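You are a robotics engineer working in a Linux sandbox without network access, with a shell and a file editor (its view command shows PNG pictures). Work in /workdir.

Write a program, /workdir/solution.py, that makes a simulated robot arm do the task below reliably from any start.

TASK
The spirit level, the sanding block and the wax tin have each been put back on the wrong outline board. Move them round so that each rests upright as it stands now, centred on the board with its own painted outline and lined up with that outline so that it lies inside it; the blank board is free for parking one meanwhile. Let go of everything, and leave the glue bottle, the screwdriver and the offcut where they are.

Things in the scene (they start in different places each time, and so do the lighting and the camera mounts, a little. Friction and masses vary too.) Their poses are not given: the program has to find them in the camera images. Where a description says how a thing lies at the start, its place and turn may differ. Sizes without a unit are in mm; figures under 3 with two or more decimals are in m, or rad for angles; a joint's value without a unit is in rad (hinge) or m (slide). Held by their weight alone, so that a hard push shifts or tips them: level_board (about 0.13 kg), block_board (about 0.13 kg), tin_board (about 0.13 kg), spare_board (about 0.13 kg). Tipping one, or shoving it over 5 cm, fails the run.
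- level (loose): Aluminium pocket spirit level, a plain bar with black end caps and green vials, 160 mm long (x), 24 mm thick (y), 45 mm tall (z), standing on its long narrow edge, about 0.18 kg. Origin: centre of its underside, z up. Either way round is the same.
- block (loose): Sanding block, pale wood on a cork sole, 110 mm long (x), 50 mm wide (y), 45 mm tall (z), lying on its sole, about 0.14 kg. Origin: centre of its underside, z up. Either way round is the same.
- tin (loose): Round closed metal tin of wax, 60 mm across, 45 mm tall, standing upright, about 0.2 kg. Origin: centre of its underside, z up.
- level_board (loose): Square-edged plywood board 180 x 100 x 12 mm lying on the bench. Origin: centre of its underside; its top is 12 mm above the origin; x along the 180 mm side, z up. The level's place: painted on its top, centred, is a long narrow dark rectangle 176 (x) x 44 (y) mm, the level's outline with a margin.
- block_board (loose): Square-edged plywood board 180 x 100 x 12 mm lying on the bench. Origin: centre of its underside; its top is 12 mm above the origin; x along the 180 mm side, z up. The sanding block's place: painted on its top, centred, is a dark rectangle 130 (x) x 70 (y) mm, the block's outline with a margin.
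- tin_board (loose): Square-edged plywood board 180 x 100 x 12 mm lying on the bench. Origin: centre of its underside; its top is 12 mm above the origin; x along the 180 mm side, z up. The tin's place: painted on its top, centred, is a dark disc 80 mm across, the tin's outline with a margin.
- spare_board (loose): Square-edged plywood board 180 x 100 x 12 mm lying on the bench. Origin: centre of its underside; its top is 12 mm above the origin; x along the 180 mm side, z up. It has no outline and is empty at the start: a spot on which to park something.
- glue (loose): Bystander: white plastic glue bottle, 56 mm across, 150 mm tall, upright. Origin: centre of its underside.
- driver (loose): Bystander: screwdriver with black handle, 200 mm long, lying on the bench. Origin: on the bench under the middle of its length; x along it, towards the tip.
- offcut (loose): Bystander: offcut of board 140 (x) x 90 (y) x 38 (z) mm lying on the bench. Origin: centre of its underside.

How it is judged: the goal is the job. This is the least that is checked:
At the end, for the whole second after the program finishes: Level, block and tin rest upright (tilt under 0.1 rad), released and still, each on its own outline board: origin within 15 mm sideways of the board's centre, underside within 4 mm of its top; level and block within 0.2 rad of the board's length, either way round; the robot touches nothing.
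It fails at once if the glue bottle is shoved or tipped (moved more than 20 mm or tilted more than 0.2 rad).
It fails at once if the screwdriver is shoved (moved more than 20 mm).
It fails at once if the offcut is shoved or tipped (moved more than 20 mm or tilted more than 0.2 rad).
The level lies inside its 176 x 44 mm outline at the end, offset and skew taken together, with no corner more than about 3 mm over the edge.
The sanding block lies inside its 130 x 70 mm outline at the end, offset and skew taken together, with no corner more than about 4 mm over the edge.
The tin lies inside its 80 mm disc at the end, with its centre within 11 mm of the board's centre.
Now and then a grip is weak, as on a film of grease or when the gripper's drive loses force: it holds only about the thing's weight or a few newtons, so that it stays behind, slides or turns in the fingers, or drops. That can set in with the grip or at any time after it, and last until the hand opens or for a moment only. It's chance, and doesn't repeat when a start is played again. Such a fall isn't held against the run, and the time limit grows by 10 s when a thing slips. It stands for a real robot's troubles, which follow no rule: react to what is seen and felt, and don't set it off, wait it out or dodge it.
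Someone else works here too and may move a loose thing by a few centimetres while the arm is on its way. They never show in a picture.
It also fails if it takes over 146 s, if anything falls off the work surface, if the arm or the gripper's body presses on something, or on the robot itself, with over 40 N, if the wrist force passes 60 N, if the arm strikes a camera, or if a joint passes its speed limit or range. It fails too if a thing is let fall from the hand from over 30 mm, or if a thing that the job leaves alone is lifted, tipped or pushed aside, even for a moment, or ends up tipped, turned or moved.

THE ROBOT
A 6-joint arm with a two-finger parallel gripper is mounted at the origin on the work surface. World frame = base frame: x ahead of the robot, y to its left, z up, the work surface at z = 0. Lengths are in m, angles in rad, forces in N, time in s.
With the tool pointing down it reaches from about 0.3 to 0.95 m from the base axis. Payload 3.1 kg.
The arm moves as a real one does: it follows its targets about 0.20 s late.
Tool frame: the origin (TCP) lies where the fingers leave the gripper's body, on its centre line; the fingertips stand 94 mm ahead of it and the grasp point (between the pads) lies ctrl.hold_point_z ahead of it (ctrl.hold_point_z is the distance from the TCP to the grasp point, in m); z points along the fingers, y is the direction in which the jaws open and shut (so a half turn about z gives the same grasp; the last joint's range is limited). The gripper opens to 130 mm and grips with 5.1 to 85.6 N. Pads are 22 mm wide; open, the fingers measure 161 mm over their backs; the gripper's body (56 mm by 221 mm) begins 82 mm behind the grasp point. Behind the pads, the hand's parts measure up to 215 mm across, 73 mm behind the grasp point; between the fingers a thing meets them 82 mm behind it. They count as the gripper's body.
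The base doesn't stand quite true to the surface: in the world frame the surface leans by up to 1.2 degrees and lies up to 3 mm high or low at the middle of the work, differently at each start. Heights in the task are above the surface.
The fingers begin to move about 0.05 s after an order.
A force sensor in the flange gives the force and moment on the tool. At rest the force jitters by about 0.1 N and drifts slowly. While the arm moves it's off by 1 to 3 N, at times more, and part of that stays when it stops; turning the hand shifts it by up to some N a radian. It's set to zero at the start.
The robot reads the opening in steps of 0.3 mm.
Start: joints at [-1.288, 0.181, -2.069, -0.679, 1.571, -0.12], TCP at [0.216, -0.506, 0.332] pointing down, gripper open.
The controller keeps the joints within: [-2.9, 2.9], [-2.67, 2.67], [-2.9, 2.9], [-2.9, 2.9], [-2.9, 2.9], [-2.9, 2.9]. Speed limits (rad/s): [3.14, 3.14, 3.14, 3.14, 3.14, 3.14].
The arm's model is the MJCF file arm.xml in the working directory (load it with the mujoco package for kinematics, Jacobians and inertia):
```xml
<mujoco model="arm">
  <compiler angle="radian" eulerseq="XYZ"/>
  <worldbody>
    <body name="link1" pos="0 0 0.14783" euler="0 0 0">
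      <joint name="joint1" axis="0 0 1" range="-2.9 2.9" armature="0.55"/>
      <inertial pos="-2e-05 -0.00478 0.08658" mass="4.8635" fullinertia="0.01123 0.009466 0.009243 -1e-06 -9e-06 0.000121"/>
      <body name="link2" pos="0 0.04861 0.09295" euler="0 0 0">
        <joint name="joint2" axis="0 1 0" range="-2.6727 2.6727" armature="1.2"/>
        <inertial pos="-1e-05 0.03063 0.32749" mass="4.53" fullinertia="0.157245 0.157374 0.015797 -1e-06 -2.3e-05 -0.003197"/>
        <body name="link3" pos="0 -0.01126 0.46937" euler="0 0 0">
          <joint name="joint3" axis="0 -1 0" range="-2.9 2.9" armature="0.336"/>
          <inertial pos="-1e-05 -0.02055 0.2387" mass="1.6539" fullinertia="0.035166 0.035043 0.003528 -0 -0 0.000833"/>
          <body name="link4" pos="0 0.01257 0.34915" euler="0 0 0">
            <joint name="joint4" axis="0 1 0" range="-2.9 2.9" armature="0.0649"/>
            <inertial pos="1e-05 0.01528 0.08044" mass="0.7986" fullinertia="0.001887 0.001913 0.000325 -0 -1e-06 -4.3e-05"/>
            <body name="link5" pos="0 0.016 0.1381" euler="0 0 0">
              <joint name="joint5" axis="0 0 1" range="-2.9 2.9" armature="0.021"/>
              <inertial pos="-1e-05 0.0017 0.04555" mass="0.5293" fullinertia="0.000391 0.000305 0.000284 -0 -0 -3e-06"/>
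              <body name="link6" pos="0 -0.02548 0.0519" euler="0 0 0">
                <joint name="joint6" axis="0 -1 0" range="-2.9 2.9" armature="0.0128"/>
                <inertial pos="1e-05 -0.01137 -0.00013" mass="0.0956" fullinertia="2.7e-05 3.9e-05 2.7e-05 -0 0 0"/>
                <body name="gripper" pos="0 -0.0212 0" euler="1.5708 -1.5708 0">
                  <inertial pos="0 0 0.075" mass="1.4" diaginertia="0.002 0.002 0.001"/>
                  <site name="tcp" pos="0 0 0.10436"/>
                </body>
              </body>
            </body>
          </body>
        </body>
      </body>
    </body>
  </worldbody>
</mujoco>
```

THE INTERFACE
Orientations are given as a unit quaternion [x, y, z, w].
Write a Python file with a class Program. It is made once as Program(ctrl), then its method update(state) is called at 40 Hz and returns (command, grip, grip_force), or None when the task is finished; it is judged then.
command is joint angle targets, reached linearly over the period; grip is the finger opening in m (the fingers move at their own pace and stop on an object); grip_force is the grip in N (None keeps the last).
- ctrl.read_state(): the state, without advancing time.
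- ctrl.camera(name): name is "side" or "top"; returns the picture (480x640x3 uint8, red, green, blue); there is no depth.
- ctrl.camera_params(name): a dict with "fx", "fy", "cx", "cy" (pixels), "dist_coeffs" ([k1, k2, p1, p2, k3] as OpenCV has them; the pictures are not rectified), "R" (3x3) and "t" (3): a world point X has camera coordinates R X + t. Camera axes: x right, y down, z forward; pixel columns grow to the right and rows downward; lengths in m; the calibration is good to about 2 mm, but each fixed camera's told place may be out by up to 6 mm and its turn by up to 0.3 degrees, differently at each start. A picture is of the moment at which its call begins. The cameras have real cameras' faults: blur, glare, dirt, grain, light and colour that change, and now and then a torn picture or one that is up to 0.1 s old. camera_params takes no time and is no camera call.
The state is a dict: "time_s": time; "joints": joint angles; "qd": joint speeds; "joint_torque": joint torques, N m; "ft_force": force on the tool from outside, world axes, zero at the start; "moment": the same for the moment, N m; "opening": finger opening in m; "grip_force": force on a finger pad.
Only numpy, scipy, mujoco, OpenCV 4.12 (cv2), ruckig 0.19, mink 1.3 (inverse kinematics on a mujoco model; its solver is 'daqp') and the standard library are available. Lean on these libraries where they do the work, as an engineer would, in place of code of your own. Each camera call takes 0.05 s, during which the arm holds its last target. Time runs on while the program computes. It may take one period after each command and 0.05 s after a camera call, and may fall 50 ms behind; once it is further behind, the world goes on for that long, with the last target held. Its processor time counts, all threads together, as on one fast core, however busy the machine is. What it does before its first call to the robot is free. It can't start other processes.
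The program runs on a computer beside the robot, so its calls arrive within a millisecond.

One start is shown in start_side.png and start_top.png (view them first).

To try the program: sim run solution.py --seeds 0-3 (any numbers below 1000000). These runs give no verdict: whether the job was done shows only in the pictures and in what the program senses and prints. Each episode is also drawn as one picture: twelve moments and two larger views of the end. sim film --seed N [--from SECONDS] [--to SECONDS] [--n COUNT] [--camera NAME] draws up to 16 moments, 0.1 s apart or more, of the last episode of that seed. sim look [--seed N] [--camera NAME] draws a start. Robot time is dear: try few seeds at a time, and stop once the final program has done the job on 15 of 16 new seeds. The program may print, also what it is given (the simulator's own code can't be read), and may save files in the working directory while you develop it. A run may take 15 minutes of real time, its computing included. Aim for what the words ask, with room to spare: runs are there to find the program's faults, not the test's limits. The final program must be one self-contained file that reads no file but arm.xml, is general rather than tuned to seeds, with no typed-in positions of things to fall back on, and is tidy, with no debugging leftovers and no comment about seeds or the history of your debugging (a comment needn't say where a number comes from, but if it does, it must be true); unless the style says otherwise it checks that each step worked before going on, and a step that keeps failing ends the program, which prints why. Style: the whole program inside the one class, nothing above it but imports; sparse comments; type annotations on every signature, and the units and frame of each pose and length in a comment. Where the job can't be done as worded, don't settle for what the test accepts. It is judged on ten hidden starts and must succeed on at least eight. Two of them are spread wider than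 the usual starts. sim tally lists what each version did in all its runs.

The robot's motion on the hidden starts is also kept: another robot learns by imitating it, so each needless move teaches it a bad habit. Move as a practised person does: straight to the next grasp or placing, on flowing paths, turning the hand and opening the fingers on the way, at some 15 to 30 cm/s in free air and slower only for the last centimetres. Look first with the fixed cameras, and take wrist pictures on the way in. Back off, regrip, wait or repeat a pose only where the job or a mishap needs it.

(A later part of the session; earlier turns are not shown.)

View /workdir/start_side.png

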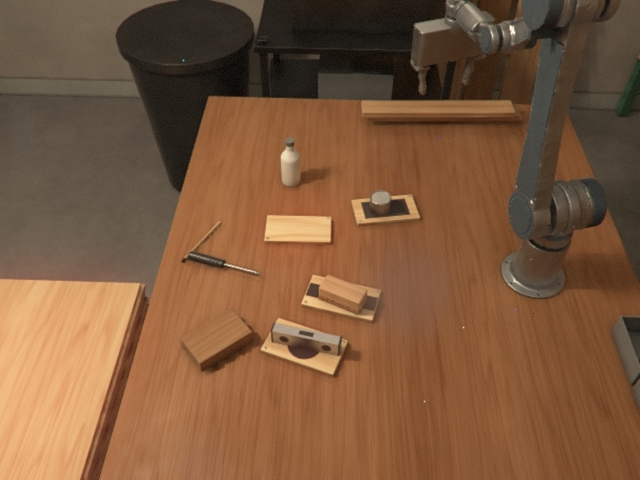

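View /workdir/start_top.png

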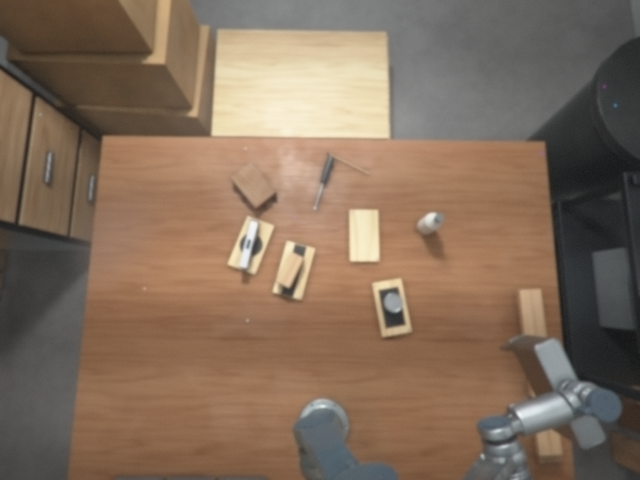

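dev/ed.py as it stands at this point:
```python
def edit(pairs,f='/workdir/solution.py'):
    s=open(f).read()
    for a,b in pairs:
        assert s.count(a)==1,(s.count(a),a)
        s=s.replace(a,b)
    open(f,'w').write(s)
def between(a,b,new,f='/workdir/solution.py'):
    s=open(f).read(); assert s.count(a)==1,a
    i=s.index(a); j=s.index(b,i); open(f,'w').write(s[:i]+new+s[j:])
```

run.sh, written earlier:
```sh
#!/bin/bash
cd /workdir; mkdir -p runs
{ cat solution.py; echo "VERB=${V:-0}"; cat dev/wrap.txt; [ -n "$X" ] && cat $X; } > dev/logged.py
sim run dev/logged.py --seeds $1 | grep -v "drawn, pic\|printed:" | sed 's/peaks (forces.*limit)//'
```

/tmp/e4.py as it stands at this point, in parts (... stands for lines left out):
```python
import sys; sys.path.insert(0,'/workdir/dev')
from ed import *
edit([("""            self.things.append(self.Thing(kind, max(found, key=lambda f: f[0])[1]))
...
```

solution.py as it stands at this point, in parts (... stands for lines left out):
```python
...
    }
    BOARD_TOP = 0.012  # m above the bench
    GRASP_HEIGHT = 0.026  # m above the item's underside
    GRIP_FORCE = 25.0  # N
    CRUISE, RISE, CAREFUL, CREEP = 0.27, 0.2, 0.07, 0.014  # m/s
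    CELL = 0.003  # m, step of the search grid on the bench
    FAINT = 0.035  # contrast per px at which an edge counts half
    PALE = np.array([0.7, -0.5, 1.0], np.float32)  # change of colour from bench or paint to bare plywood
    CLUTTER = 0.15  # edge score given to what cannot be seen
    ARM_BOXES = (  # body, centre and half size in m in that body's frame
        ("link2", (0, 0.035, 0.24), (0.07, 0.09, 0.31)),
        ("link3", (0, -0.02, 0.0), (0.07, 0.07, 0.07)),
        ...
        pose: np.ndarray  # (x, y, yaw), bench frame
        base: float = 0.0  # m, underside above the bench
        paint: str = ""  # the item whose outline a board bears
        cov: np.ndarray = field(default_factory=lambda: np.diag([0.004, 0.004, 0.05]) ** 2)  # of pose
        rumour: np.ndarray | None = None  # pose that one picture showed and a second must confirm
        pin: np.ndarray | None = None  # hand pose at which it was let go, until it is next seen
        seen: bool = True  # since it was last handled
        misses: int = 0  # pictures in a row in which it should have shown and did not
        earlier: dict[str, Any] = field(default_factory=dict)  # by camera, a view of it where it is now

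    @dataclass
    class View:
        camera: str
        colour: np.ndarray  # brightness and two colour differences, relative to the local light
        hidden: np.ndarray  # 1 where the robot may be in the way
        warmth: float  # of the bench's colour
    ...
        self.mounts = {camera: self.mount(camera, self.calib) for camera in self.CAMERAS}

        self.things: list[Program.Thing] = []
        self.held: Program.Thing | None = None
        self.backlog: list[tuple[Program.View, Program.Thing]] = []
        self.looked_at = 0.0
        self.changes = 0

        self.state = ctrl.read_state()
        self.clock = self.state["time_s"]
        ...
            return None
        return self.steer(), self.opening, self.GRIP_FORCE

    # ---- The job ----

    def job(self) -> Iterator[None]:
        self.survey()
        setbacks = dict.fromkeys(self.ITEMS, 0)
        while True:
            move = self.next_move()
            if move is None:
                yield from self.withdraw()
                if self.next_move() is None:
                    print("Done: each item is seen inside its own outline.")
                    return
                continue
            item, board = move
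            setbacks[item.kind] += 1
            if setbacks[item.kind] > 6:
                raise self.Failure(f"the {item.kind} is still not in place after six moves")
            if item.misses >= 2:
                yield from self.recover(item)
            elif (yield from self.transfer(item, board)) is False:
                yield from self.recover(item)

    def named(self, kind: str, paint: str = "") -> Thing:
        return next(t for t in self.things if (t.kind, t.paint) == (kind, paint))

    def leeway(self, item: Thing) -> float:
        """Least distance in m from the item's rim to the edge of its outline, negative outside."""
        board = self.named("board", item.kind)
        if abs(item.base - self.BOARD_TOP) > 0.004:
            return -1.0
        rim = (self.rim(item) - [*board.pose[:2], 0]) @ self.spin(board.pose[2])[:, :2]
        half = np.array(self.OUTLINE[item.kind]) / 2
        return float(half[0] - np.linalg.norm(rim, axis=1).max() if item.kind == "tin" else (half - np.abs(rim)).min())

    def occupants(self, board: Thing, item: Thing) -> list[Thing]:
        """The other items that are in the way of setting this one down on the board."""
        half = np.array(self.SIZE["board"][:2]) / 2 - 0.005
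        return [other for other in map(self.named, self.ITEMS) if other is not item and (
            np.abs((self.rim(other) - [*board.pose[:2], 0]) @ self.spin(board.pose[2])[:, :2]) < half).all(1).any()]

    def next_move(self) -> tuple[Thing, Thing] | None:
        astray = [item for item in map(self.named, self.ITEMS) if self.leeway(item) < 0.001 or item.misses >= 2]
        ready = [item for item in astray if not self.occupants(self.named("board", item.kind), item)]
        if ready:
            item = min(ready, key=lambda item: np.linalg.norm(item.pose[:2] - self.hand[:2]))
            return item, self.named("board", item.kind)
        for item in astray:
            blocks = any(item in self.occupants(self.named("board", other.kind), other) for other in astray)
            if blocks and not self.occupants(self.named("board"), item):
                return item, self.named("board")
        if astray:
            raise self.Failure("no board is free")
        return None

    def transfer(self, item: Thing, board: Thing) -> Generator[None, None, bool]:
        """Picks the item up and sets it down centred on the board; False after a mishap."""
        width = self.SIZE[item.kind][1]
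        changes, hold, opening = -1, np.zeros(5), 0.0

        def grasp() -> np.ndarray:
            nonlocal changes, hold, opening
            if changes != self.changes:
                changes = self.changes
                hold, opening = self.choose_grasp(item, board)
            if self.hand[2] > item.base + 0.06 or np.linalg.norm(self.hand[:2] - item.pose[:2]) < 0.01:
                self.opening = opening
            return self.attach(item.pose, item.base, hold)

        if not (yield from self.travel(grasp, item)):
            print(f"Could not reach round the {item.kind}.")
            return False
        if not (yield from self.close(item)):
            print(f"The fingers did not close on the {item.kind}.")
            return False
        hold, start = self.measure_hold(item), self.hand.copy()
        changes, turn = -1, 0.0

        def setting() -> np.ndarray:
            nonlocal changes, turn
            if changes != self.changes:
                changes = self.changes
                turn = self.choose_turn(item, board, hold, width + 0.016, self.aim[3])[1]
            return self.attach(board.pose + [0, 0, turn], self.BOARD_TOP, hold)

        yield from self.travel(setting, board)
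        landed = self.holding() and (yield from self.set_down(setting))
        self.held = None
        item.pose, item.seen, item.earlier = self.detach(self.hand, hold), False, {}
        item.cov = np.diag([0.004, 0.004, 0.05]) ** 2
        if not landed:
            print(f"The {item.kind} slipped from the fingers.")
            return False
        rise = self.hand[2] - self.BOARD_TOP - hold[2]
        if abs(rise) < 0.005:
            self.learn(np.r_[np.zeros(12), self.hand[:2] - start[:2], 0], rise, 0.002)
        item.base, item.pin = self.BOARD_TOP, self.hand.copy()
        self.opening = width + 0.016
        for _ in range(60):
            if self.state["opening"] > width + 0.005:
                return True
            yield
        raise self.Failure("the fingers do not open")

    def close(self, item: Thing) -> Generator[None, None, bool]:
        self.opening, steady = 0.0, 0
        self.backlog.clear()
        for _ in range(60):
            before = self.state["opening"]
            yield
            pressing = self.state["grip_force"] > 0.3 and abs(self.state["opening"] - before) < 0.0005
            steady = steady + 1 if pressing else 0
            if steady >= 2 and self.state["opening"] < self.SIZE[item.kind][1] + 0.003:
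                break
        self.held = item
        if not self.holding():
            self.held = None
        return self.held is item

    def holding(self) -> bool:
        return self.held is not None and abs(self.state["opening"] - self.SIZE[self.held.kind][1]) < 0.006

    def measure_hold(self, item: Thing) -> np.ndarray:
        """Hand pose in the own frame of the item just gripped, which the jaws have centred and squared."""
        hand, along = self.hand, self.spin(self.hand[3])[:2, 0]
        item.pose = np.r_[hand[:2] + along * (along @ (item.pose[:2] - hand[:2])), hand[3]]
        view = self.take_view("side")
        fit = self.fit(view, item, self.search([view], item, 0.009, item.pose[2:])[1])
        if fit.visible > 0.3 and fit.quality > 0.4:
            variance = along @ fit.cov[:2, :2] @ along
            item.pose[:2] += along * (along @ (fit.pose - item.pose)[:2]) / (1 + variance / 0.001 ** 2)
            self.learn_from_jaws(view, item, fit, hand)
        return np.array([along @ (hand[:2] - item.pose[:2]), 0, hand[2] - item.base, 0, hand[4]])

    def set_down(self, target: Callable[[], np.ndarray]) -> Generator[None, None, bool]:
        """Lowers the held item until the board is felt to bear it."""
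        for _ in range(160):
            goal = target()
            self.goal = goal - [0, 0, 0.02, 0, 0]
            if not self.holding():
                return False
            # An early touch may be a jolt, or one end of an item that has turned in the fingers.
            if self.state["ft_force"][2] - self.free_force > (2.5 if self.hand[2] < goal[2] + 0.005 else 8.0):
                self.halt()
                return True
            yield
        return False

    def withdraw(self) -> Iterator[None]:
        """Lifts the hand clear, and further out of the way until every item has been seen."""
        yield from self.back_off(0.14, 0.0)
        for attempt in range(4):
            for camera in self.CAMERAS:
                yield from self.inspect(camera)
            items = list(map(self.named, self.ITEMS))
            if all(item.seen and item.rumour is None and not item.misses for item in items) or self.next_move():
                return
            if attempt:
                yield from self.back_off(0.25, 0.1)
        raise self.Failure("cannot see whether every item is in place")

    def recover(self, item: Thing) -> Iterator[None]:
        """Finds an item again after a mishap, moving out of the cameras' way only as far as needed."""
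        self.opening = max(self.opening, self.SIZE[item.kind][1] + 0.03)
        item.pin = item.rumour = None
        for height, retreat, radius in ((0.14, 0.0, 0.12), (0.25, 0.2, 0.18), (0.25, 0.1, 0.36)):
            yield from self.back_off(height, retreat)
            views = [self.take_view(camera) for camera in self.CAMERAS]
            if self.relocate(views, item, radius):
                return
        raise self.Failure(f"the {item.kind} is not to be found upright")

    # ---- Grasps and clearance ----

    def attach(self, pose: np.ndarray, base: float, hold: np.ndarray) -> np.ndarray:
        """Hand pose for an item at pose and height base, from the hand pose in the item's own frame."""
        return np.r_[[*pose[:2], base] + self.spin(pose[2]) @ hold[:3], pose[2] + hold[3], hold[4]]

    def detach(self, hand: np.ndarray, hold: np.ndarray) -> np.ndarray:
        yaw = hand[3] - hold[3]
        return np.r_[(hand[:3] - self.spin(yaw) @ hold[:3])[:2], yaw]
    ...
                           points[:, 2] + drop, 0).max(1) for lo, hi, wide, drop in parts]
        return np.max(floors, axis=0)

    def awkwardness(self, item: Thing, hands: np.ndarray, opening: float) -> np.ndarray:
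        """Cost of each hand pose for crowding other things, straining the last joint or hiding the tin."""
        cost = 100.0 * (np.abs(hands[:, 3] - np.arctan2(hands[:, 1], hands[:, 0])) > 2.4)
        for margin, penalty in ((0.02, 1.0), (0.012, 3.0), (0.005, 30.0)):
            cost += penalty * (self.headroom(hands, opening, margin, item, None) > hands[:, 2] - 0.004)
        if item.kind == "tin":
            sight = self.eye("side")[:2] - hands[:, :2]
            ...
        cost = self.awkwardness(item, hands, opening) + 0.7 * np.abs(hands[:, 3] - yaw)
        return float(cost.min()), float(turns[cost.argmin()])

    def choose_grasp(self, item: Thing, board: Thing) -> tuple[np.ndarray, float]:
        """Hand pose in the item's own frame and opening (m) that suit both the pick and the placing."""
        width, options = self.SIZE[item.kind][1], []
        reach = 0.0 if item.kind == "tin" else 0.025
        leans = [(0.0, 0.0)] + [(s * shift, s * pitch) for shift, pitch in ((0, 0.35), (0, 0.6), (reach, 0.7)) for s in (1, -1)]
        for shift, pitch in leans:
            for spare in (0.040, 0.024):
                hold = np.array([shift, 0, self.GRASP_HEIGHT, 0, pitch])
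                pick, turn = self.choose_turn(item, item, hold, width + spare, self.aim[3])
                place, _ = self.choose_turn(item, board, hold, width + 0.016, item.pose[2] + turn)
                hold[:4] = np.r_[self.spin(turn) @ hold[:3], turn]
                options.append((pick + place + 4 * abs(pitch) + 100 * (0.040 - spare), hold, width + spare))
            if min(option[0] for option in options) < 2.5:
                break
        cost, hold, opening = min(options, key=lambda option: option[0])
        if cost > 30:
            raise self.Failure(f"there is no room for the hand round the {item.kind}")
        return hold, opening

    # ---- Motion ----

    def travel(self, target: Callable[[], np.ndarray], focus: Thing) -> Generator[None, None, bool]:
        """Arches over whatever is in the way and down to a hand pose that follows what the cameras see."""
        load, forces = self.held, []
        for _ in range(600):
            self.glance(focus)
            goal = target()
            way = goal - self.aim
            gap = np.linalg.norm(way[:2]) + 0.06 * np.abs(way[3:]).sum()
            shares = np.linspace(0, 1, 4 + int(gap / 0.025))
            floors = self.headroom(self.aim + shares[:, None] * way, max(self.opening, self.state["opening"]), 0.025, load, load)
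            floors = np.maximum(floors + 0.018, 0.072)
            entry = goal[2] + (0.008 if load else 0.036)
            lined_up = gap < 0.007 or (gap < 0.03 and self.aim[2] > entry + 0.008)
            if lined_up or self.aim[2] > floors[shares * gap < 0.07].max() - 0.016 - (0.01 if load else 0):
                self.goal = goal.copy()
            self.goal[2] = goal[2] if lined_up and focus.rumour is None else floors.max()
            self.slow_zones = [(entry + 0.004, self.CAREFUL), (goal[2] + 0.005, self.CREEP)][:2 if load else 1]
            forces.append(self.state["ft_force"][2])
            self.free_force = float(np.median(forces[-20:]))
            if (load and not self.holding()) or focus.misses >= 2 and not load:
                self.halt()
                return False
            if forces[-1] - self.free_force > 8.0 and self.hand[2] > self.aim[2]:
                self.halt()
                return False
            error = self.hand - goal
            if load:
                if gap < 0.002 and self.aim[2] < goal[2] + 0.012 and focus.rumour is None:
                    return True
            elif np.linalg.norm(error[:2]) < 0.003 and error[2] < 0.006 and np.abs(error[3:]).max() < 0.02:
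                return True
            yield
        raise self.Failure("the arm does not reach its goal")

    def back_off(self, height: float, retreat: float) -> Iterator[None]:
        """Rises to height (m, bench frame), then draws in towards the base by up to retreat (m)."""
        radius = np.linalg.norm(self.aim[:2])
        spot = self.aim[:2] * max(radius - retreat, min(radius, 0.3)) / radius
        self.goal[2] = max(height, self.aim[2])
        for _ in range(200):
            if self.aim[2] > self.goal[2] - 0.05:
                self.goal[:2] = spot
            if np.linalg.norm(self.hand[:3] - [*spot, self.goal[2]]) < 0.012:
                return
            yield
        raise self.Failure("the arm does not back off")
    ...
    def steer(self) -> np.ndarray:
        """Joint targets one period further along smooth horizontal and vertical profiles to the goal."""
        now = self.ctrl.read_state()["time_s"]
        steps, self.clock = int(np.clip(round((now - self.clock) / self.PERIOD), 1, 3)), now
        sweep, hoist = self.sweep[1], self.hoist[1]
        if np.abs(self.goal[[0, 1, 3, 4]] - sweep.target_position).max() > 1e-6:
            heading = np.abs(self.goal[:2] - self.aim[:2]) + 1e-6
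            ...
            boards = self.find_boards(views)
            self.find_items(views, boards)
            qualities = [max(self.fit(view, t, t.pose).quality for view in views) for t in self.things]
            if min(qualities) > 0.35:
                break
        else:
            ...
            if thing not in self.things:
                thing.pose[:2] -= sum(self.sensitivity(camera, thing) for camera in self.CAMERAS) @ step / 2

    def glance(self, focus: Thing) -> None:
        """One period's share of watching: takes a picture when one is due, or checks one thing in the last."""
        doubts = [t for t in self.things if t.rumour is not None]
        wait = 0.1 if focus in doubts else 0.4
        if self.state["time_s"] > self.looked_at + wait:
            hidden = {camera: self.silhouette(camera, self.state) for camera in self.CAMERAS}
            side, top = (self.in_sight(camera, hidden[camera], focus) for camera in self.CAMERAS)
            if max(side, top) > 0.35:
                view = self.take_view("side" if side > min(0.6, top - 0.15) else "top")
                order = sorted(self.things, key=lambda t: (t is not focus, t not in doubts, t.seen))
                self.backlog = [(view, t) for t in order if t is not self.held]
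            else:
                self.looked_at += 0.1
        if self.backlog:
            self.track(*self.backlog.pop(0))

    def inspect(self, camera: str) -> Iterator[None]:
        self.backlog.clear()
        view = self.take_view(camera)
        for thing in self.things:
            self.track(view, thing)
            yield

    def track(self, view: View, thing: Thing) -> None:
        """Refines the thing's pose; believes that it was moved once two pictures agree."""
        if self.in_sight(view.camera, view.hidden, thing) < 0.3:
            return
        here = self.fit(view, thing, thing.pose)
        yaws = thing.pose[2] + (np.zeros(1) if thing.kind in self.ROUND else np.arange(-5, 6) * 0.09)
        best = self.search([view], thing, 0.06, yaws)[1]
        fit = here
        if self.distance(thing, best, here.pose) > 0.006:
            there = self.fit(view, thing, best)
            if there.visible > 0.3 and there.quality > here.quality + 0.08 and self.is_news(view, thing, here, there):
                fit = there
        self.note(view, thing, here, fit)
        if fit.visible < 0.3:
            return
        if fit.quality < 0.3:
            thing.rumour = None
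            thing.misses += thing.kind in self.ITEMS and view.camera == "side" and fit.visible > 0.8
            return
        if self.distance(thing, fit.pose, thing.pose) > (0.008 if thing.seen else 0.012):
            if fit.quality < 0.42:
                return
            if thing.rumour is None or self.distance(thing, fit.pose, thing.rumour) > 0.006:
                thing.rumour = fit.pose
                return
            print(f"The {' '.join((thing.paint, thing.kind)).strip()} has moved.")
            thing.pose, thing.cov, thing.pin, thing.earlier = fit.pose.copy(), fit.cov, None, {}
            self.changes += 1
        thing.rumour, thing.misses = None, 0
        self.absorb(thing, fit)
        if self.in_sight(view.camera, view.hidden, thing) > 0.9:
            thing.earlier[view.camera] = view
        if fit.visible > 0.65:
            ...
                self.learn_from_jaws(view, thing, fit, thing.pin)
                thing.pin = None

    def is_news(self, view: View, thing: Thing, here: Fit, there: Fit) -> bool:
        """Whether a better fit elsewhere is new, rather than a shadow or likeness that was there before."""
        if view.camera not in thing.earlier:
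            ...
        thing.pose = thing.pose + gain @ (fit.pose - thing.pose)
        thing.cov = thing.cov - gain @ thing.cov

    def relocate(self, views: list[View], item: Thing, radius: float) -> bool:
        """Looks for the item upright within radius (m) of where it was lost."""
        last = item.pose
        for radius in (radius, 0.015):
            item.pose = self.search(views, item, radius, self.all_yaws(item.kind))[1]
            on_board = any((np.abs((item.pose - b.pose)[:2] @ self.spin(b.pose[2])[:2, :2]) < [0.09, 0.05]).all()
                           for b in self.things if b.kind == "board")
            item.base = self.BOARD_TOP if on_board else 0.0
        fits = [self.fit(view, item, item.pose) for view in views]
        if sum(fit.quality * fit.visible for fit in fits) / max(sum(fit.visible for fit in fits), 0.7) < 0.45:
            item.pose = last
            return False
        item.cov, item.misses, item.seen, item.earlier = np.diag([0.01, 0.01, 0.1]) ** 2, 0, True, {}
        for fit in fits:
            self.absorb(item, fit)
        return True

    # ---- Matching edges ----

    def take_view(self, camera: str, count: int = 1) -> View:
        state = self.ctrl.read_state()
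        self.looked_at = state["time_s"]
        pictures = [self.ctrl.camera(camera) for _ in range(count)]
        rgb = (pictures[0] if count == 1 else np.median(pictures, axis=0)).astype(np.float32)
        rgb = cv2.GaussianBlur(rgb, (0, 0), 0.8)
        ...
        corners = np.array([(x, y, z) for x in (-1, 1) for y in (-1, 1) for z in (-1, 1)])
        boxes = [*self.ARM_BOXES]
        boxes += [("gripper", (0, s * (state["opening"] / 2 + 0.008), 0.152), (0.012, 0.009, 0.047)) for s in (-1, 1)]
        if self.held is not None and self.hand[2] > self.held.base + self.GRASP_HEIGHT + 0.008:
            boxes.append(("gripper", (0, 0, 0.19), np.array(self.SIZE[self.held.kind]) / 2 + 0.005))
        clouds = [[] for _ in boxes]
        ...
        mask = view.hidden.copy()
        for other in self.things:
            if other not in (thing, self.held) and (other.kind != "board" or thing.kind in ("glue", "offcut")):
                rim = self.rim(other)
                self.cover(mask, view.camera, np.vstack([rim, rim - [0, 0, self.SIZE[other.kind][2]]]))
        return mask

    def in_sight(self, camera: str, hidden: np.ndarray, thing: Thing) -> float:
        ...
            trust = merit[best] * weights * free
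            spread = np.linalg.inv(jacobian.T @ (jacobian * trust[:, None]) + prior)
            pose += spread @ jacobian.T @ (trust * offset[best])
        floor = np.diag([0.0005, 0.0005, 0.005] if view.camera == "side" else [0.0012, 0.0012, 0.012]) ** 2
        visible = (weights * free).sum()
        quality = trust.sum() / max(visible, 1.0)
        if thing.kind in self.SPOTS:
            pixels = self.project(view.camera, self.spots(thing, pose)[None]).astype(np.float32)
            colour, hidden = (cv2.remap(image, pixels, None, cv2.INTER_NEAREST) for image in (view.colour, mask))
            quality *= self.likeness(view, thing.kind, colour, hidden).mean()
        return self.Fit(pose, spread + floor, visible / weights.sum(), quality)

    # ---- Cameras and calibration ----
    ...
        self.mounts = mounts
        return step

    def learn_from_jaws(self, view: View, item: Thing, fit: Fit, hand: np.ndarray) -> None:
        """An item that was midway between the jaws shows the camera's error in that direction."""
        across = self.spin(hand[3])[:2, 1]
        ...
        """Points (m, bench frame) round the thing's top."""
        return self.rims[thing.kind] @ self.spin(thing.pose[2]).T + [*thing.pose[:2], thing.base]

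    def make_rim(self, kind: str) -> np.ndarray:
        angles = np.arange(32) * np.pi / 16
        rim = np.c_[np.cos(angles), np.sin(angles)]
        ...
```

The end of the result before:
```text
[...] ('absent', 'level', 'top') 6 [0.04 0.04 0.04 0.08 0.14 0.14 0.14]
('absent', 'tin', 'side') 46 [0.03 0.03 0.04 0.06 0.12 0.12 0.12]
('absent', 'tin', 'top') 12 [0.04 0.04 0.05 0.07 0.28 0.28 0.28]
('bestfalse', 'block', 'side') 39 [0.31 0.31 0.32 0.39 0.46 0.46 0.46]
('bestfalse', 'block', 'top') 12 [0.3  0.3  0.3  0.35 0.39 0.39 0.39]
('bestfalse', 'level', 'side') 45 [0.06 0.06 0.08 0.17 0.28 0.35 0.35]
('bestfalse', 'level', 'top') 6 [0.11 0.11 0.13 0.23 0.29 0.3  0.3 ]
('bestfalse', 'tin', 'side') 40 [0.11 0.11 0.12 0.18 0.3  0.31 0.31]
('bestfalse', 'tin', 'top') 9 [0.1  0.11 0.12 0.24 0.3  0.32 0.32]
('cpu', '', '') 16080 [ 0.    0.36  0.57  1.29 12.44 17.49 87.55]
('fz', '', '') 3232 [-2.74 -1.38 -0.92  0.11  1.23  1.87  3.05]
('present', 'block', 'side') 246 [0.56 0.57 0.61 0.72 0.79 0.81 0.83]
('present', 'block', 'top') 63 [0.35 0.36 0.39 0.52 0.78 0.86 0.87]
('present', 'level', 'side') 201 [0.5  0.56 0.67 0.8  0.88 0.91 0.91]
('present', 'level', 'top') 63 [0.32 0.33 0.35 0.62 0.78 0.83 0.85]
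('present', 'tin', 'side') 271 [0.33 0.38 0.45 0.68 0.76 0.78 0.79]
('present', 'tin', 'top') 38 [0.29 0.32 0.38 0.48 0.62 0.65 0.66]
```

```bash
cd /workdir; cat > /tmp/e5.py <<'E'
import sys; sys.path.insert(0,'/workdir/dev')
from ed import *
between("    # ---- The job ----","    # ---- Grasps and clearance",'''    # ---- The job ----

    def job(self) -> Iterator[None]:
        self.survey()
        tries = dict.fromkeys(self.ITEMS, 0)
        while True:
            move = self.next_move()
            if move is None:
                yield from self.withdraw()
                if self.next_move() is None:
                    print("Done: each item is seen inside its own outline.")
                    return
                continue
            item, board = move
            tries[item.kind] += 1
            if tries[item.kind] > 6:
                raise self.Failure(f"the {item.kind} is still not in place after six tries")
            if item.lost or not ((yield from self.pick(item, board)) and (yield from self.place(item, board))):
                yield from self.recover(item)

    def named(self, kind: str, paint: str = "") -> Thing:
        return next(t for t in self.things if (t.kind, t.paint) == (kind, paint))

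    def on(self, board: Thing, points: np.ndarray) -> np.ndarray:
        """The x and y (m) in the board's own frame of points in the bench frame."""
        return (points[..., :2] - board.pose[:2]) @ self.spin(board.pose[2])[:2, :2]

    def bears(self, board: Thing, item: Thing) -> bool:
        return bool((np.abs(self.on(board, item.pose)) < np.array(self.SIZE["board"][:2]) / 2).all())

    def leeway(self, item: Thing) -> float:
        """Least distance (m) from the item's rim to the edge of its outline, negative outside."""
        rim, half = self.on(self.named("board", item.kind), self.rim(item)), np.array(self.OUTLINE[item.kind]) / 2
        return float((half[0] - np.linalg.norm(rim, axis=1) if item.kind == "tin" else half - np.abs(rim)).min())

    def blockers(self, board: Thing, item: Thing) -> list[Thing]:
        """The other items that are in the way of setting this one down on the board."""
        room = np.array(self.SIZE[item.kind][:2]) / 2 + [0.012, 0.03]
        return [other for other in map(self.named, self.ITEMS) if other is not item
                and (self.bears(board, other) or (np.abs(self.on(board, self.rim(other))) < room).all(1).any())]

    def next_move(self) -> tuple[Thing, Thing] | None:
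        astray = [item for item in map(self.named, self.ITEMS) if item.lost or self.leeway(item) < 0.001]
        blockers = {item: self.blockers(self.named("board", item.kind), item) for item in astray}
        ready = [item for item in astray if item.lost or not blockers[item]]
        if ready:
            item = min(ready, key=lambda item: np.linalg.norm(item.pose[:2] - self.hand[:2]))
            return item, self.named("board", item.kind)
        for item in astray:
            if any(item in others for others in blockers.values()) and not self.blockers(self.named("board"), item):
                return item, self.named("board")
        if astray:
            raise self.Failure("no board is free")
        return None

    def pick(self, item: Thing, board: Thing) -> Generator[None, None, bool]:
        """Grips the item in a way that also suits setting it down on the board."""
        width = self.SIZE[item.kind][1]
        changes, opening = -1, 0.0

        def target() -> np.ndarray:
            nonlocal changes, opening
            if changes != self.changes:
                changes = self.changes
                self.hold, opening = self.choose_grasp(item, board)
            goal = self.attach(item.pose, item.base, self.hold)
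            if self.hand[2] > 0.07 or np.linalg.norm(self.hand[:2] - goal[:2]) < 0.01:
                self.opening = opening
            return goal

        if not (yield from self.travel(target, item)):
            print(f"The {item.kind} is not where it was expected.")
            return False
        self.backlog.clear()
        self.opening, steady = 0.0, 0
        for _ in range(60):
            before = self.state["opening"]
            yield
            pressing = self.state["grip_force"] > 0.3 and abs(self.state["opening"] - before) < 0.0005
            steady = steady + 1 if pressing else 0
            if steady >= 2 and abs(self.state["opening"] - width) < 0.003:
                self.hold, self.held = self.measure_hold(item), item
                return True
        print(f"The fingers closed to {self.state['opening']:.3f} m, which is not the width of the {item.kind}.")
        return False

    def measure_hold(self, item: Thing) -> np.ndarray:
        """Hand pose in the own frame of the item that the jaws have just centred."""
        hand, along, skew = self.hand, self.spin(self.hand[3])[:2, 0], 0.0
        item.pose = np.r_[hand[:2] + along * (along @ (item.pose[:2] - hand[:2])), hand[3]]
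        view = self.take_view("side")
        fit = self.fit(view, item, self.search([view], item, 0.009, item.pose[2:])[1])
        if fit.visible > 0.3 and fit.quality > max(0.42, self.FOUND[item.kind]):
            variance = along @ fit.cov[:2, :2] @ along
            item.pose[:2] += along * (along @ (fit.pose - item.pose)[:2]) / (1 + variance / 0.0015 ** 2)
            # An item wedged askew holds the jaws a little wider than it is.
            most = max(self.state["opening"] - self.SIZE[item.kind][1], 0) / 0.012
            skew = np.clip(fit.pose[2] - hand[3], -most, most)
            self.learn_from_jaws(view, item, fit, hand)
        return np.array([along @ (hand[:2] - item.pose[:2]), 0, hand[2] - item.base, -skew, hand[4]])

    def holding(self) -> bool:
        return abs(self.state["opening"] - self.SIZE[self.held.kind][1]) < 0.006

    def place(self, item: Thing, board: Thing) -> Generator[None, None, bool]:
        """Carries the held item to the middle of the board, sets it down and lets go."""
        width, start = self.SIZE[item.kind][1], self.hand.copy()
        changes, turn = -1, 0.0

        def target() -> np.ndarray:
            nonlocal changes, turn
            if changes != self.changes:
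                changes = self.changes
                cost, turn = self.choose_turn(item, board, self.hold, width + self.RELEASE, self.aim[3])
                if cost > self.NO_ROOM:
                    raise self.Failure(f"there is no room for the hand where the {item.kind} should go")
            return self.attach(board.pose + [0, 0, turn], self.BOARD_TOP, self.hold)

        landed = (yield from self.travel(target, board)) and (yield from self.set_down(target()))
        self.held = None
        item.pose, item.cov = self.detach(self.hand)[0], self.UNSURE
        item.seen, item.earlier, item.rumour, item.pin = False, {}, None, None
        if not landed:
            print(f"The {item.kind} slipped from the fingers.")
            return False
        error = self.detach(self.hand)[1] - self.BOARD_TOP
        if abs(error) < 0.005:
            self.learn(np.r_[np.zeros(12), self.hand[:2] - start[:2], 0], error, 0.002)
        item.base, item.pin = self.BOARD_TOP, self.hand.copy()
        self.opening = width + self.RELEASE
        for _ in range(60):
            if self.state["opening"] > width + 0.005:
                return True
            yield
        raise self.Failure("the fingers do not open")

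    def set_down(self, goal: np.ndarray) -> Generator[None, None, bool]:
        """Lowers the hand past the goal pose until the board is felt to bear the item."""
        self.goal = goal - [0, 0, 0.02, 0, 0]
        for _ in range(120):
            # An early touch may be one end of an item that has turned in the fingers: press it flat.
            needed = 2.5 if self.hand[2] < goal[2] + 0.005 else 8.0
            if not self.holding() or self.state["ft_force"][2] - self.free_force > needed:
                self.halt()
                return self.holding()
            yield
        raise self.Failure(f"no board is felt under the {self.held.kind}")

    def withdraw(self) -> Iterator[None]:
        """Lifts the hand clear, and further out of the way only if an item cannot be checked."""
        items = list(map(self.named, self.ITEMS))
        for height, retreat in ((0.14, 0.0), (0.14, 0.0), (0.25, 0.15), (0.25, 0.15), (0.25, 0.0)):
            yield from self.back_off(height, retreat)
            for camera in self.CAMERAS:
                view = self.take_view(camera)
                for thing in self.things:
                    if thing.kind in self.ITEMS or thing.paint:
                        self.track(view, thing)
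                        yield
            if all(item.lost or (item.seen and item.rumour is None and not item.misses) for item in items):
                return
        raise self.Failure("cannot see whether every item is in place")

    def recover(self, item: Thing) -> Iterator[None]:
        """Finds an item again after a mishap, moving out of the cameras' way only as far as needed."""
        self.opening = max(self.opening, self.SIZE[item.kind][1] + 0.04)
        self.backlog.clear()
        for height, retreat, radius in ((0.11, 0.0, 0.075), (0.25, 0.2, 0.18), (0.25, 0.1, 0.36)):
            yield from self.back_off(height, retreat)
            if self.relocate([self.take_view(camera) for camera in self.CAMERAS], item, radius):
                return
        raise self.Failure(f"the {item.kind} is not to be found upright; it may have fallen over")

''')
between("    def detach(","    def awkwardness",'''    def detach(self, hand: np.ndarray) -> tuple[np.ndarray, float]:
        """Pose and height of the underside (m, bench frame) of the held item at a hand pose."""
        yaw = hand[3] - self.hold[3]
        x, y, z = hand[:3] - self.spin(yaw) @ self.hold[:3]
        return np.array([x, y, yaw]), z

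    def headroom(self, hands: np.ndarray, opening: float, margin: float, skip: Thing | None) -> np.ndarray:
        """Height (m, bench frame) below which each hand pose comes within margin (m) sideways of a thing."""
        points = np.vstack([self.rim(t) for t in self.things if t.kind != "board" and t is not skip])
        dx, dy = points[:, 0] - hands[:, :1], points[:, 1] - hands[:, 1:2]
        cos, sin = np.cos(hands[:, 3:4]), np.sin(hands[:, 3:4])
        along, across = cos * dx + sin * dy, np.abs(cos * dy - sin * dx)
        cos, sin = np.cos(hands[:, 4:]), np.sin(hands[:, 4:])
        # Fingers and body (m): half thickness, half width, and how far each end is behind the grasp point.
        slabs = ((0.012, opening / 2 + 0.016, -0.012, 0.073), (0.028, 0.111, 0.073, 0.17))
        parts = [(np.minimum(a * sin, b * sin) - thick * cos, np.maximum(a * sin, b * sin) + thick * cos,
                  wide, thick * np.abs(sin) - a * cos) for thick, wide, a, b in slabs]
        if self.held is not None and margin > 0.02:
            length, width, _ = self.SIZE[self.held.kind]
            parts.append((-self.hold[0] - length / 2, -self.hold[0] + length / 2, width / 2, self.hold[2] + 0.004))
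        return np.max([np.where((along > low - margin) & (along < high + margin) & (across < wide + margin),
                                points[:, 2] + drop, 0).max(1) for low, high, wide, drop in parts], axis=0)

'''.replace(" and margin > 0.02",""))
between("    def choose_grasp","    def back_off",'''    def choose_grasp(self, item: Thing, board: Thing) -> tuple[np.ndarray, float]:
        """Hand pose in the item's own frame, and opening (m), that suit both the pick and the placing."""
        width, options = self.SIZE[item.kind][1], []
        height = max(self.GRASP_HEIGHT, self.BOARD_TOP + 0.019 - item.base)  # fingertips above any board
        shift = 0.0 if item.kind == "tin" else 0.025
        for along, pitch in ((0, 0), (0, 0.35), (0, -0.35), (0, 0.6), (0, -0.6), (shift, 0.7), (-shift, -0.7)):
            for spare, penalty in ((0.040, 0.0), (0.024, 1.6)):
                hold = np.array([along, 0, height, 0, pitch])
                pick, turn = self.choose_turn(item, item, hold, width + spare, self.aim[3])
                place, _ = self.choose_turn(item, board, hold, width + self.RELEASE, item.pose[2] + turn)
                hold[:4] = np.r_[self.spin(turn) @ hold[:3], turn]
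                options.append((pick + place + penalty + 4 * abs(pitch), hold, width + spare))
            if min(option[0] for option in options) < 2.5:
                break
        cost, hold, opening = min(options, key=lambda option: option[0])
        if cost > self.NO_ROOM:
            raise self.Failure(f"there is no room for the hand round the {item.kind}")
        return hold, opening

    # ---- Motion ----

    def travel(self, target: Callable[[], np.ndarray], focus: Thing) -> Generator[None, None, bool]:
        """Arches over what is in the way and down to a hand pose that follows the focus as it is seen."""
        loaded, forces = self.held is not None, []
        slope = max(self.aim[2] - 0.09, 0) / max(np.linalg.norm((target() - self.aim)[:2]), 0.1)
        ceiling = self.aim[2]
        for _ in range(600):
            self.glance(focus)
            goal = target()
            way = goal - self.aim
            gap = np.linalg.norm(way[:2]) + 0.06 * np.abs(way[3:]).sum()
            shares = np.linspace(0, 1, 4 + int(gap / 0.025))
            opening = max(self.opening, self.state["opening"])
            floors = np.maximum(self.headroom(self.aim + shares[:, None] * way, opening, 0.025, self.held), 0.054)
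            entry = goal[2] + (0.008 if loaded else 0.036)  # below it the hand must be lined up
            lined_up = gap < 0.007 or (gap < 0.03 and self.aim[2] > entry + 0.008)
            if lined_up or self.aim[2] > floors[shares * gap < 0.07].max() + (-0.008 if loaded else 0.002):
                self.goal = goal.copy()
            in_doubt = focus.rumour is not None and self.state["time_s"] < focus.rumour[1] + 0.5
            cruise = max(floors.max() + 0.018, min(ceiling, 0.072 + slope * gap))
            self.goal[2] = goal[2] if lined_up and not in_doubt else cruise
            self.slow_zones = [(entry + 0.004, self.CAREFUL)]
            if loaded:
                self.slow_zones = [(goal[2] + 0.02, 0.7 * self.CAREFUL), (goal[2] + 0.004, self.CREEP)]

            forces.append(self.state["ft_force"][2])
            self.free_force = float(np.median(forces[-20:]))
            bumped = lined_up and self.hand[2] > self.aim[2] + 0.002 and forces[-1] - self.free_force > 5.0
            if not self.holding() if loaded else bumped or focus.lost:
                self.halt()
                return False
            error = self.hand - goal
            if loaded:
                if bumped or (gap < 0.002 and self.aim[2] < goal[2] + 0.008 and not in_doubt):
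                    return True
            elif np.linalg.norm(error[:2]) < 0.003 and error[2] < 0.005 and np.abs(error[3:]).max() < 0.02:
                return True
            yield
        raise self.Failure("the arm does not reach its goal")

''')
between("    def glance","    def is_news",'''    def glance(self, focus: Thing) -> None:
        """One period's share of watching: takes a picture when one is due, and checks one thing in the last."""
        doubts = [t for t in self.things if t.rumour is not None]
        if self.due:
            view, self.due = self.take_view(self.due), ""
            order = sorted(self.things, key=lambda t: (t is not focus, t not in doubts, t.seen))
            self.backlog = [(view, t) for t in order if t is not self.held]
        elif self.state["time_s"] > self.looked_at + (0.1 if focus in doubts else 0.4):
            side, top = (self.in_sight(c, self.silhouette(c, self.state), focus) for c in self.CAMERAS)
            if max(side, top) > 0.35:
                self.due = "side" if side > min(0.6, top - 0.15) else "top"
            self.looked_at += 0.1
        if self.backlog:
            self.track(*self.backlog.pop(0))

    def track(self, view: View, thing: Thing) -> None:
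        """Refines the thing's pose; believes that it was moved once two pictures agree."""
        sight = self.in_sight(view.camera, view.hidden, thing)
        if sight < 0.3:
            return
        fit = here = self.fit(view, thing, thing.pose)
        yaws = thing.pose[2] + (np.zeros(1) if thing.kind in self.ROUND else np.arange(-5, 6) * 0.09)
        best = self.search([view], thing, 0.06, yaws)[1]
        if self.distance(thing, best, here.pose) > 0.006:
            there = self.fit(view, thing, best)
            if there.visible > 0.3 and there.quality > here.quality + 0.08 and self.is_news(view, thing, here, there):
                fit = there
        if fit.visible < 0.3:
            return
        if fit.quality < 0.72 * self.FOUND[thing.kind]:
            thing.rumour = None
            thing.misses += thing.kind in self.ITEMS and view.camera == "side" and fit.visible > 0.8
            return
        shift = self.distance(thing, fit.pose, thing.pose)
        if shift > (0.008 if thing.seen else 0.012):
            if fit.quality < self.FOUND[thing.kind] or (sight < 0.7 and shift < 0.014):
                return
            if thing.rumour is None or self.distance(thing, fit.pose, thing.rumour[0]) > 0.007:
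                thing.rumour = fit.pose, self.state["time_s"]
                return
            print(f"The {' '.join((thing.paint, thing.kind)).strip()} has moved.")
            thing.pose, thing.cov, thing.pin, thing.earlier = fit.pose.copy(), fit.cov, None, {}
            self.changes += 1
        thing.rumour, thing.misses = None, 0
        self.absorb(thing, fit)
        if sight > 0.9:
            thing.earlier[view.camera] = view
        if fit.visible > 0.65:
            thing.seen = True
            if thing.pin is not None:
                self.learn_from_jaws(view, thing, fit, thing.pin)
                thing.pin = None

''')
between("    def relocate(self","    # ---- Matching",'''    def relocate(self, views: list[View], item: Thing, radius: float) -> bool:
        """Looks for the item upright within radius (m) of where it was lost."""
        last = item.pose
        for reach in (radius, 0.015):
            item.pose = self.search(views, item, reach, self.all_yaws(item.kind))[1]
            item.base = self.BOARD_TOP * any(self.bears(t, item) for t in self.things if t.kind == "board")
        side, top = (self.fit(view, item, item.pose) for view in views)
        if side.visible < 0.5 or side.quality < self.FOUND[item.kind]:
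            item.pose = last
            return False
        item.cov, item.misses, item.seen = 4 * self.UNSURE, 0, True
        item.earlier, item.rumour, item.pin = {}, None, None
        self.absorb(item, side)
        if top.visible > 0.5:
            self.absorb(item, top)
        return True

''')
between("        if self.held is not None and self.hand[2] >","    def cover",'''        clouds = [[] for _ in range(len(boxes) + 1)]
        for age in (0.0, 0.1):
            hand = self.hand_pose(state["joints"] - age * state["qd"], self.aim[3])
            for cloud, (name, centre, half) in zip(clouds, boxes):
                body = self.data.body(name)
                points = body.xpos + (centre + corners * half) @ body.xmat.reshape(3, 3).T
                cloud.append(points - np.outer(self.bench(points.T), [0, 0, 1]))
            if self.held is not None:
                clouds[-1].append(self.hull(self.Thing(self.held.kind, *self.detach(hand))))
        for cloud in filter(None, clouds):
            self.cover(mask, camera, np.vstack(cloud))
        return mask

''')
edit([
("""                rim = self.rim(other)
                self.cover(mask, view.camera, np.vstack([rim, rim - [0, 0, self.SIZE[other.kind][2]]]))
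""","                self.cover(mask, view.camera, self.hull(other))\n"),
("    def make_rim(","""    def hull(self, thing: Thing) -> np.ndarray:
        rim = self.rim(thing)
        return np.vstack([rim, rim - [0, 0, self.SIZE[thing.kind][2]]])

    def make_rim("""),
("margin, item, None)","margin, item)"),
("(0.005, 30.0))","(0.005, self.NO_ROOM))"),
("cost = 100.0 * (np.abs(","cost = self.NO_ROOM * (np.abs("),
("""        steps, self.clock = int(np.clip(round((now - self.clock) / self.PERIOD), 1, 3)), now
""","""        now += self.PERIOD * bool(self.due)  # running ahead of a picture evens out the pause that it takes
        steps, self.clock = int(np.clip(round((now - self.clock) / self.PERIOD), 1, 2)), now
"""),
("        floor = np.diag([0.0005, 0.0005, 0.005] if view.camera == \"side\" else [0.0012, 0.0012, 0.012]) ** 2\n        visible = (weights * free).sum()\n        quality = trust.sum() / max(visible, 1.0)\n",
 "        visible, quality = np.average(free, weights=weights), trust.sum() / max((weights * free).sum(), 1.0)\n        error = (0.0005 if view.camera == \"side\" else 0.0012) / max(visible, 0.05)  # m\n"),
("return self.Fit(pose, spread + floor, visible / weights.sum(), quality)","return self.Fit(pose, spread + np.diag([1, 1, 100]) * error ** 2, visible, quality)"),
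("        rumour: np.ndarray | None = None  # pose that one picture showed and a second must confirm\n",
 "        rumour: tuple[np.ndarray, float] | None = None  # pose and time at which one picture alone showed it\n"),
("  # by camera, a view of it where it is now\n","""  # by camera, a view of it where it is now

        @property
        def lost(self) -> bool:
            return self.misses >= 2
"""),
("field(default_factory=lambda: np.diag([0.004, 0.004, 0.05]) ** 2)  # of pose","field(default_factory=lambda: Program.UNSURE)  # of pose"),
("    GRIP_FORCE = 25.0  # N\n","    GRIP_FORCE = 25.0  # N\n    RELEASE = 0.016  # m by which the jaws open to let go\n    NO_ROOM = 30.0  # cost of a hand pose that cannot be used\n"),
("    ARM_BOXES = (","""    FOUND = {"tin": 0.33, "level": 0.4, "block": 0.5, "board": 0.45, "offcut": 0.45, "glue": 0.42}  # least fit quality
    UNSURE = np.diag([0.004, 0.004, 0.05]) ** 2  # covariance of a pose not yet fitted
    ARM_BOXES = ("""),
("        self.looked_at = 0.0\n        self.changes = 0\n","        self.looked_at = 0.0  # s\n        self.due = \"\"  # the camera to use in the next period\n        self.changes = 0  # how often a thing was found moved\n"),
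("        self.held: Program.Thing | None = None\n","        self.held: Program.Thing | None = None\n        self.hold = np.zeros(5)  # hand pose in the own frame of the item being handled\n"),
("        self.looked_at = state[\"time_s\"]\n","        self.looked_at, self.due = state[\"time_s\"], \"\"\n"),
("            view, self.due = self.take_view(self.due), \"\"\n","            view = self.take_view(self.due)\n"),
("            if min(qualities) > 0.35:","            if min(qualities) > 0.4:"),
("""            if self.aim[2] > self.goal[2] - 0.05:
                self.goal[:2] = spot
            if np.linalg.norm(self.hand[:3] - [*spot, self.goal[2]]) < 0.012:
""","""            if retreat and self.aim[2] > self.goal[2] - 0.05:
                self.goal[:2] = spot
            if self.hand[2] > self.goal[2] - 0.012 and np.linalg.norm(self.hand[:2] - self.goal[:2]) < 0.008:
"""),
])
E
python /tmp/e5.py; grep -n "def note" solution.py
python - <<'E'
s=open('/workdir/dev/wrap.txt').read()
a=s.index("    def note(");b=s.index("    def learn_from")
s=s[:a]+'''    def fit(s,*a):
        f=super().fit(*a); s.__dict__.setdefault('fits',[]).append(f); return f
    def track(s,view,t):
        s.fits=[]; pose=t.pose.copy(); super().track(view,t)
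        if s.fits: s.notes.append((s.looked_at,view.camera,t.kind+t.paint,pose,vars(s.fits[0]).copy(),vars(s.fits[:2][-1]).copy()))
'''+s[b:]
s=s.replace("def transfer(","def pick(").replace("super().transfer(","super().pick(")
open('/workdir/dev/wrap.txt','w').write(s)
E
dev/run.sh 100-107
```

```text
638:    def note(self, *args):
seed 100: ran (29.1 s, 1.02 s of it while the program computed)
  : {'wrist_N': 6.11, 'joint_speed': 0.41}
    runs/r018
    Done: each item is seen inside its own outline.
       tin (0.6,-0.1,0.000) room 9.4 | block (-1.7,-1.8,-0.003) room 8.0 | level (2.0,-0.4,-0.009) room 5.9
seed 101: ran (31.18 s, 1.03 s of it while the program computed)
  : {'wrist_N': 4.47, 'joint_speed': 0.37}
    runs/r019
      13.06 grip 10.5 block h 0.039
      13.16 grip 25.0 block h 0.042
    Done: each item is seen inside its own outline.
       tin (0.2,-0.2,0.000) room 9.7 | block (-4.3,0.1,-0.025) room 5.1 | level (1.0,-0.9,0.001) room 7.0
seed 102: ran (29.18 s, 1.06 s of it while the program computed)
  : {'wrist_N': 5.82, 'joint_speed': 0.21}
    runs/r021
    Done: each item is seen inside its own outline.
       tin (4.0,-1.2,0.000) room 5.8 | block (4.2,-1.0,0.004) room 5.7 | level (-1.0,-0.4,-0.006) room 6.9
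seed 103: ran (35.69 s, 0.99 s of it while the program computed)
  : {'wrist_N': 8.88, 'joint_speed': 0.27}
    runs/r020
    Done: each item is seen inside its own outline.
       tin (-1.0,0.1,0.000) room 9.0 | block (0.3,0.6,-0.020) room 8.3 | level (0.9,-1.7,-0.010) room 6.9
seed 104: ran (27.67 s, 0.92 s of it while the program computed)
  : {'wrist_N': 8.56, 'joint_speed': 0.48}
    runs/r022
      10.88 grip 18.0 block h 0.104
      10.93 grip 25.0 block h 0.105
      18.12 grip 18.7 level h 0.071
      18.23 grip 25.0 level h 0.066
    Done: each item is seen inside its own outline.
       tin (1.0,-0.5,0.000) room 8.9 | block (5.2,5.3,-0.022) room 3.5 | level (1.3,-2.1,0.003) room 6.6
seed 105: ran (30.91 s, 1.01 s of it while the program computed)
  : {'wrist_N': 6.61, 'joint_speed': 0.43}
    runs/r023
    Done: each item is seen inside its own outline.
       tin (0.2,2.5,0.000) room 7.5 | block (0.2,0.0,-0.009) room 9.5 | level (-0.1,0.2,-0.001) room 7.9
seed 106: ran (30.88 s, 0.98 s of it while the program computed)
  : {'wrist_N': 7.6, 'joint_speed': 0.29}
    runs/r024
    Done: each item is seen inside its own outline.
       tin (0.1,-0.0,0.000) room 9.9 | block (5.3,-0.5,-0.016) room 4.3 | level (2.2,-2.5,0.001) room 5.8
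seed 107: ran (28.44 s, 1.04 s of it while the program computed)
  : {'wrist_N': 26.24, 'joint_speed': 0.5}
    runs/r025
      18.77 grip 18.7 level h 0.039
      19.17 grip 25.0 level h 0.064
    Done: each item is seen inside its own outline.
       tin (1.8,-1.3,0.000) room 7.8 | block (-1.4,-2.6,0.005) room 7.2 | level (6.1,-1.3,-0.014) room 1.7
8 run
```

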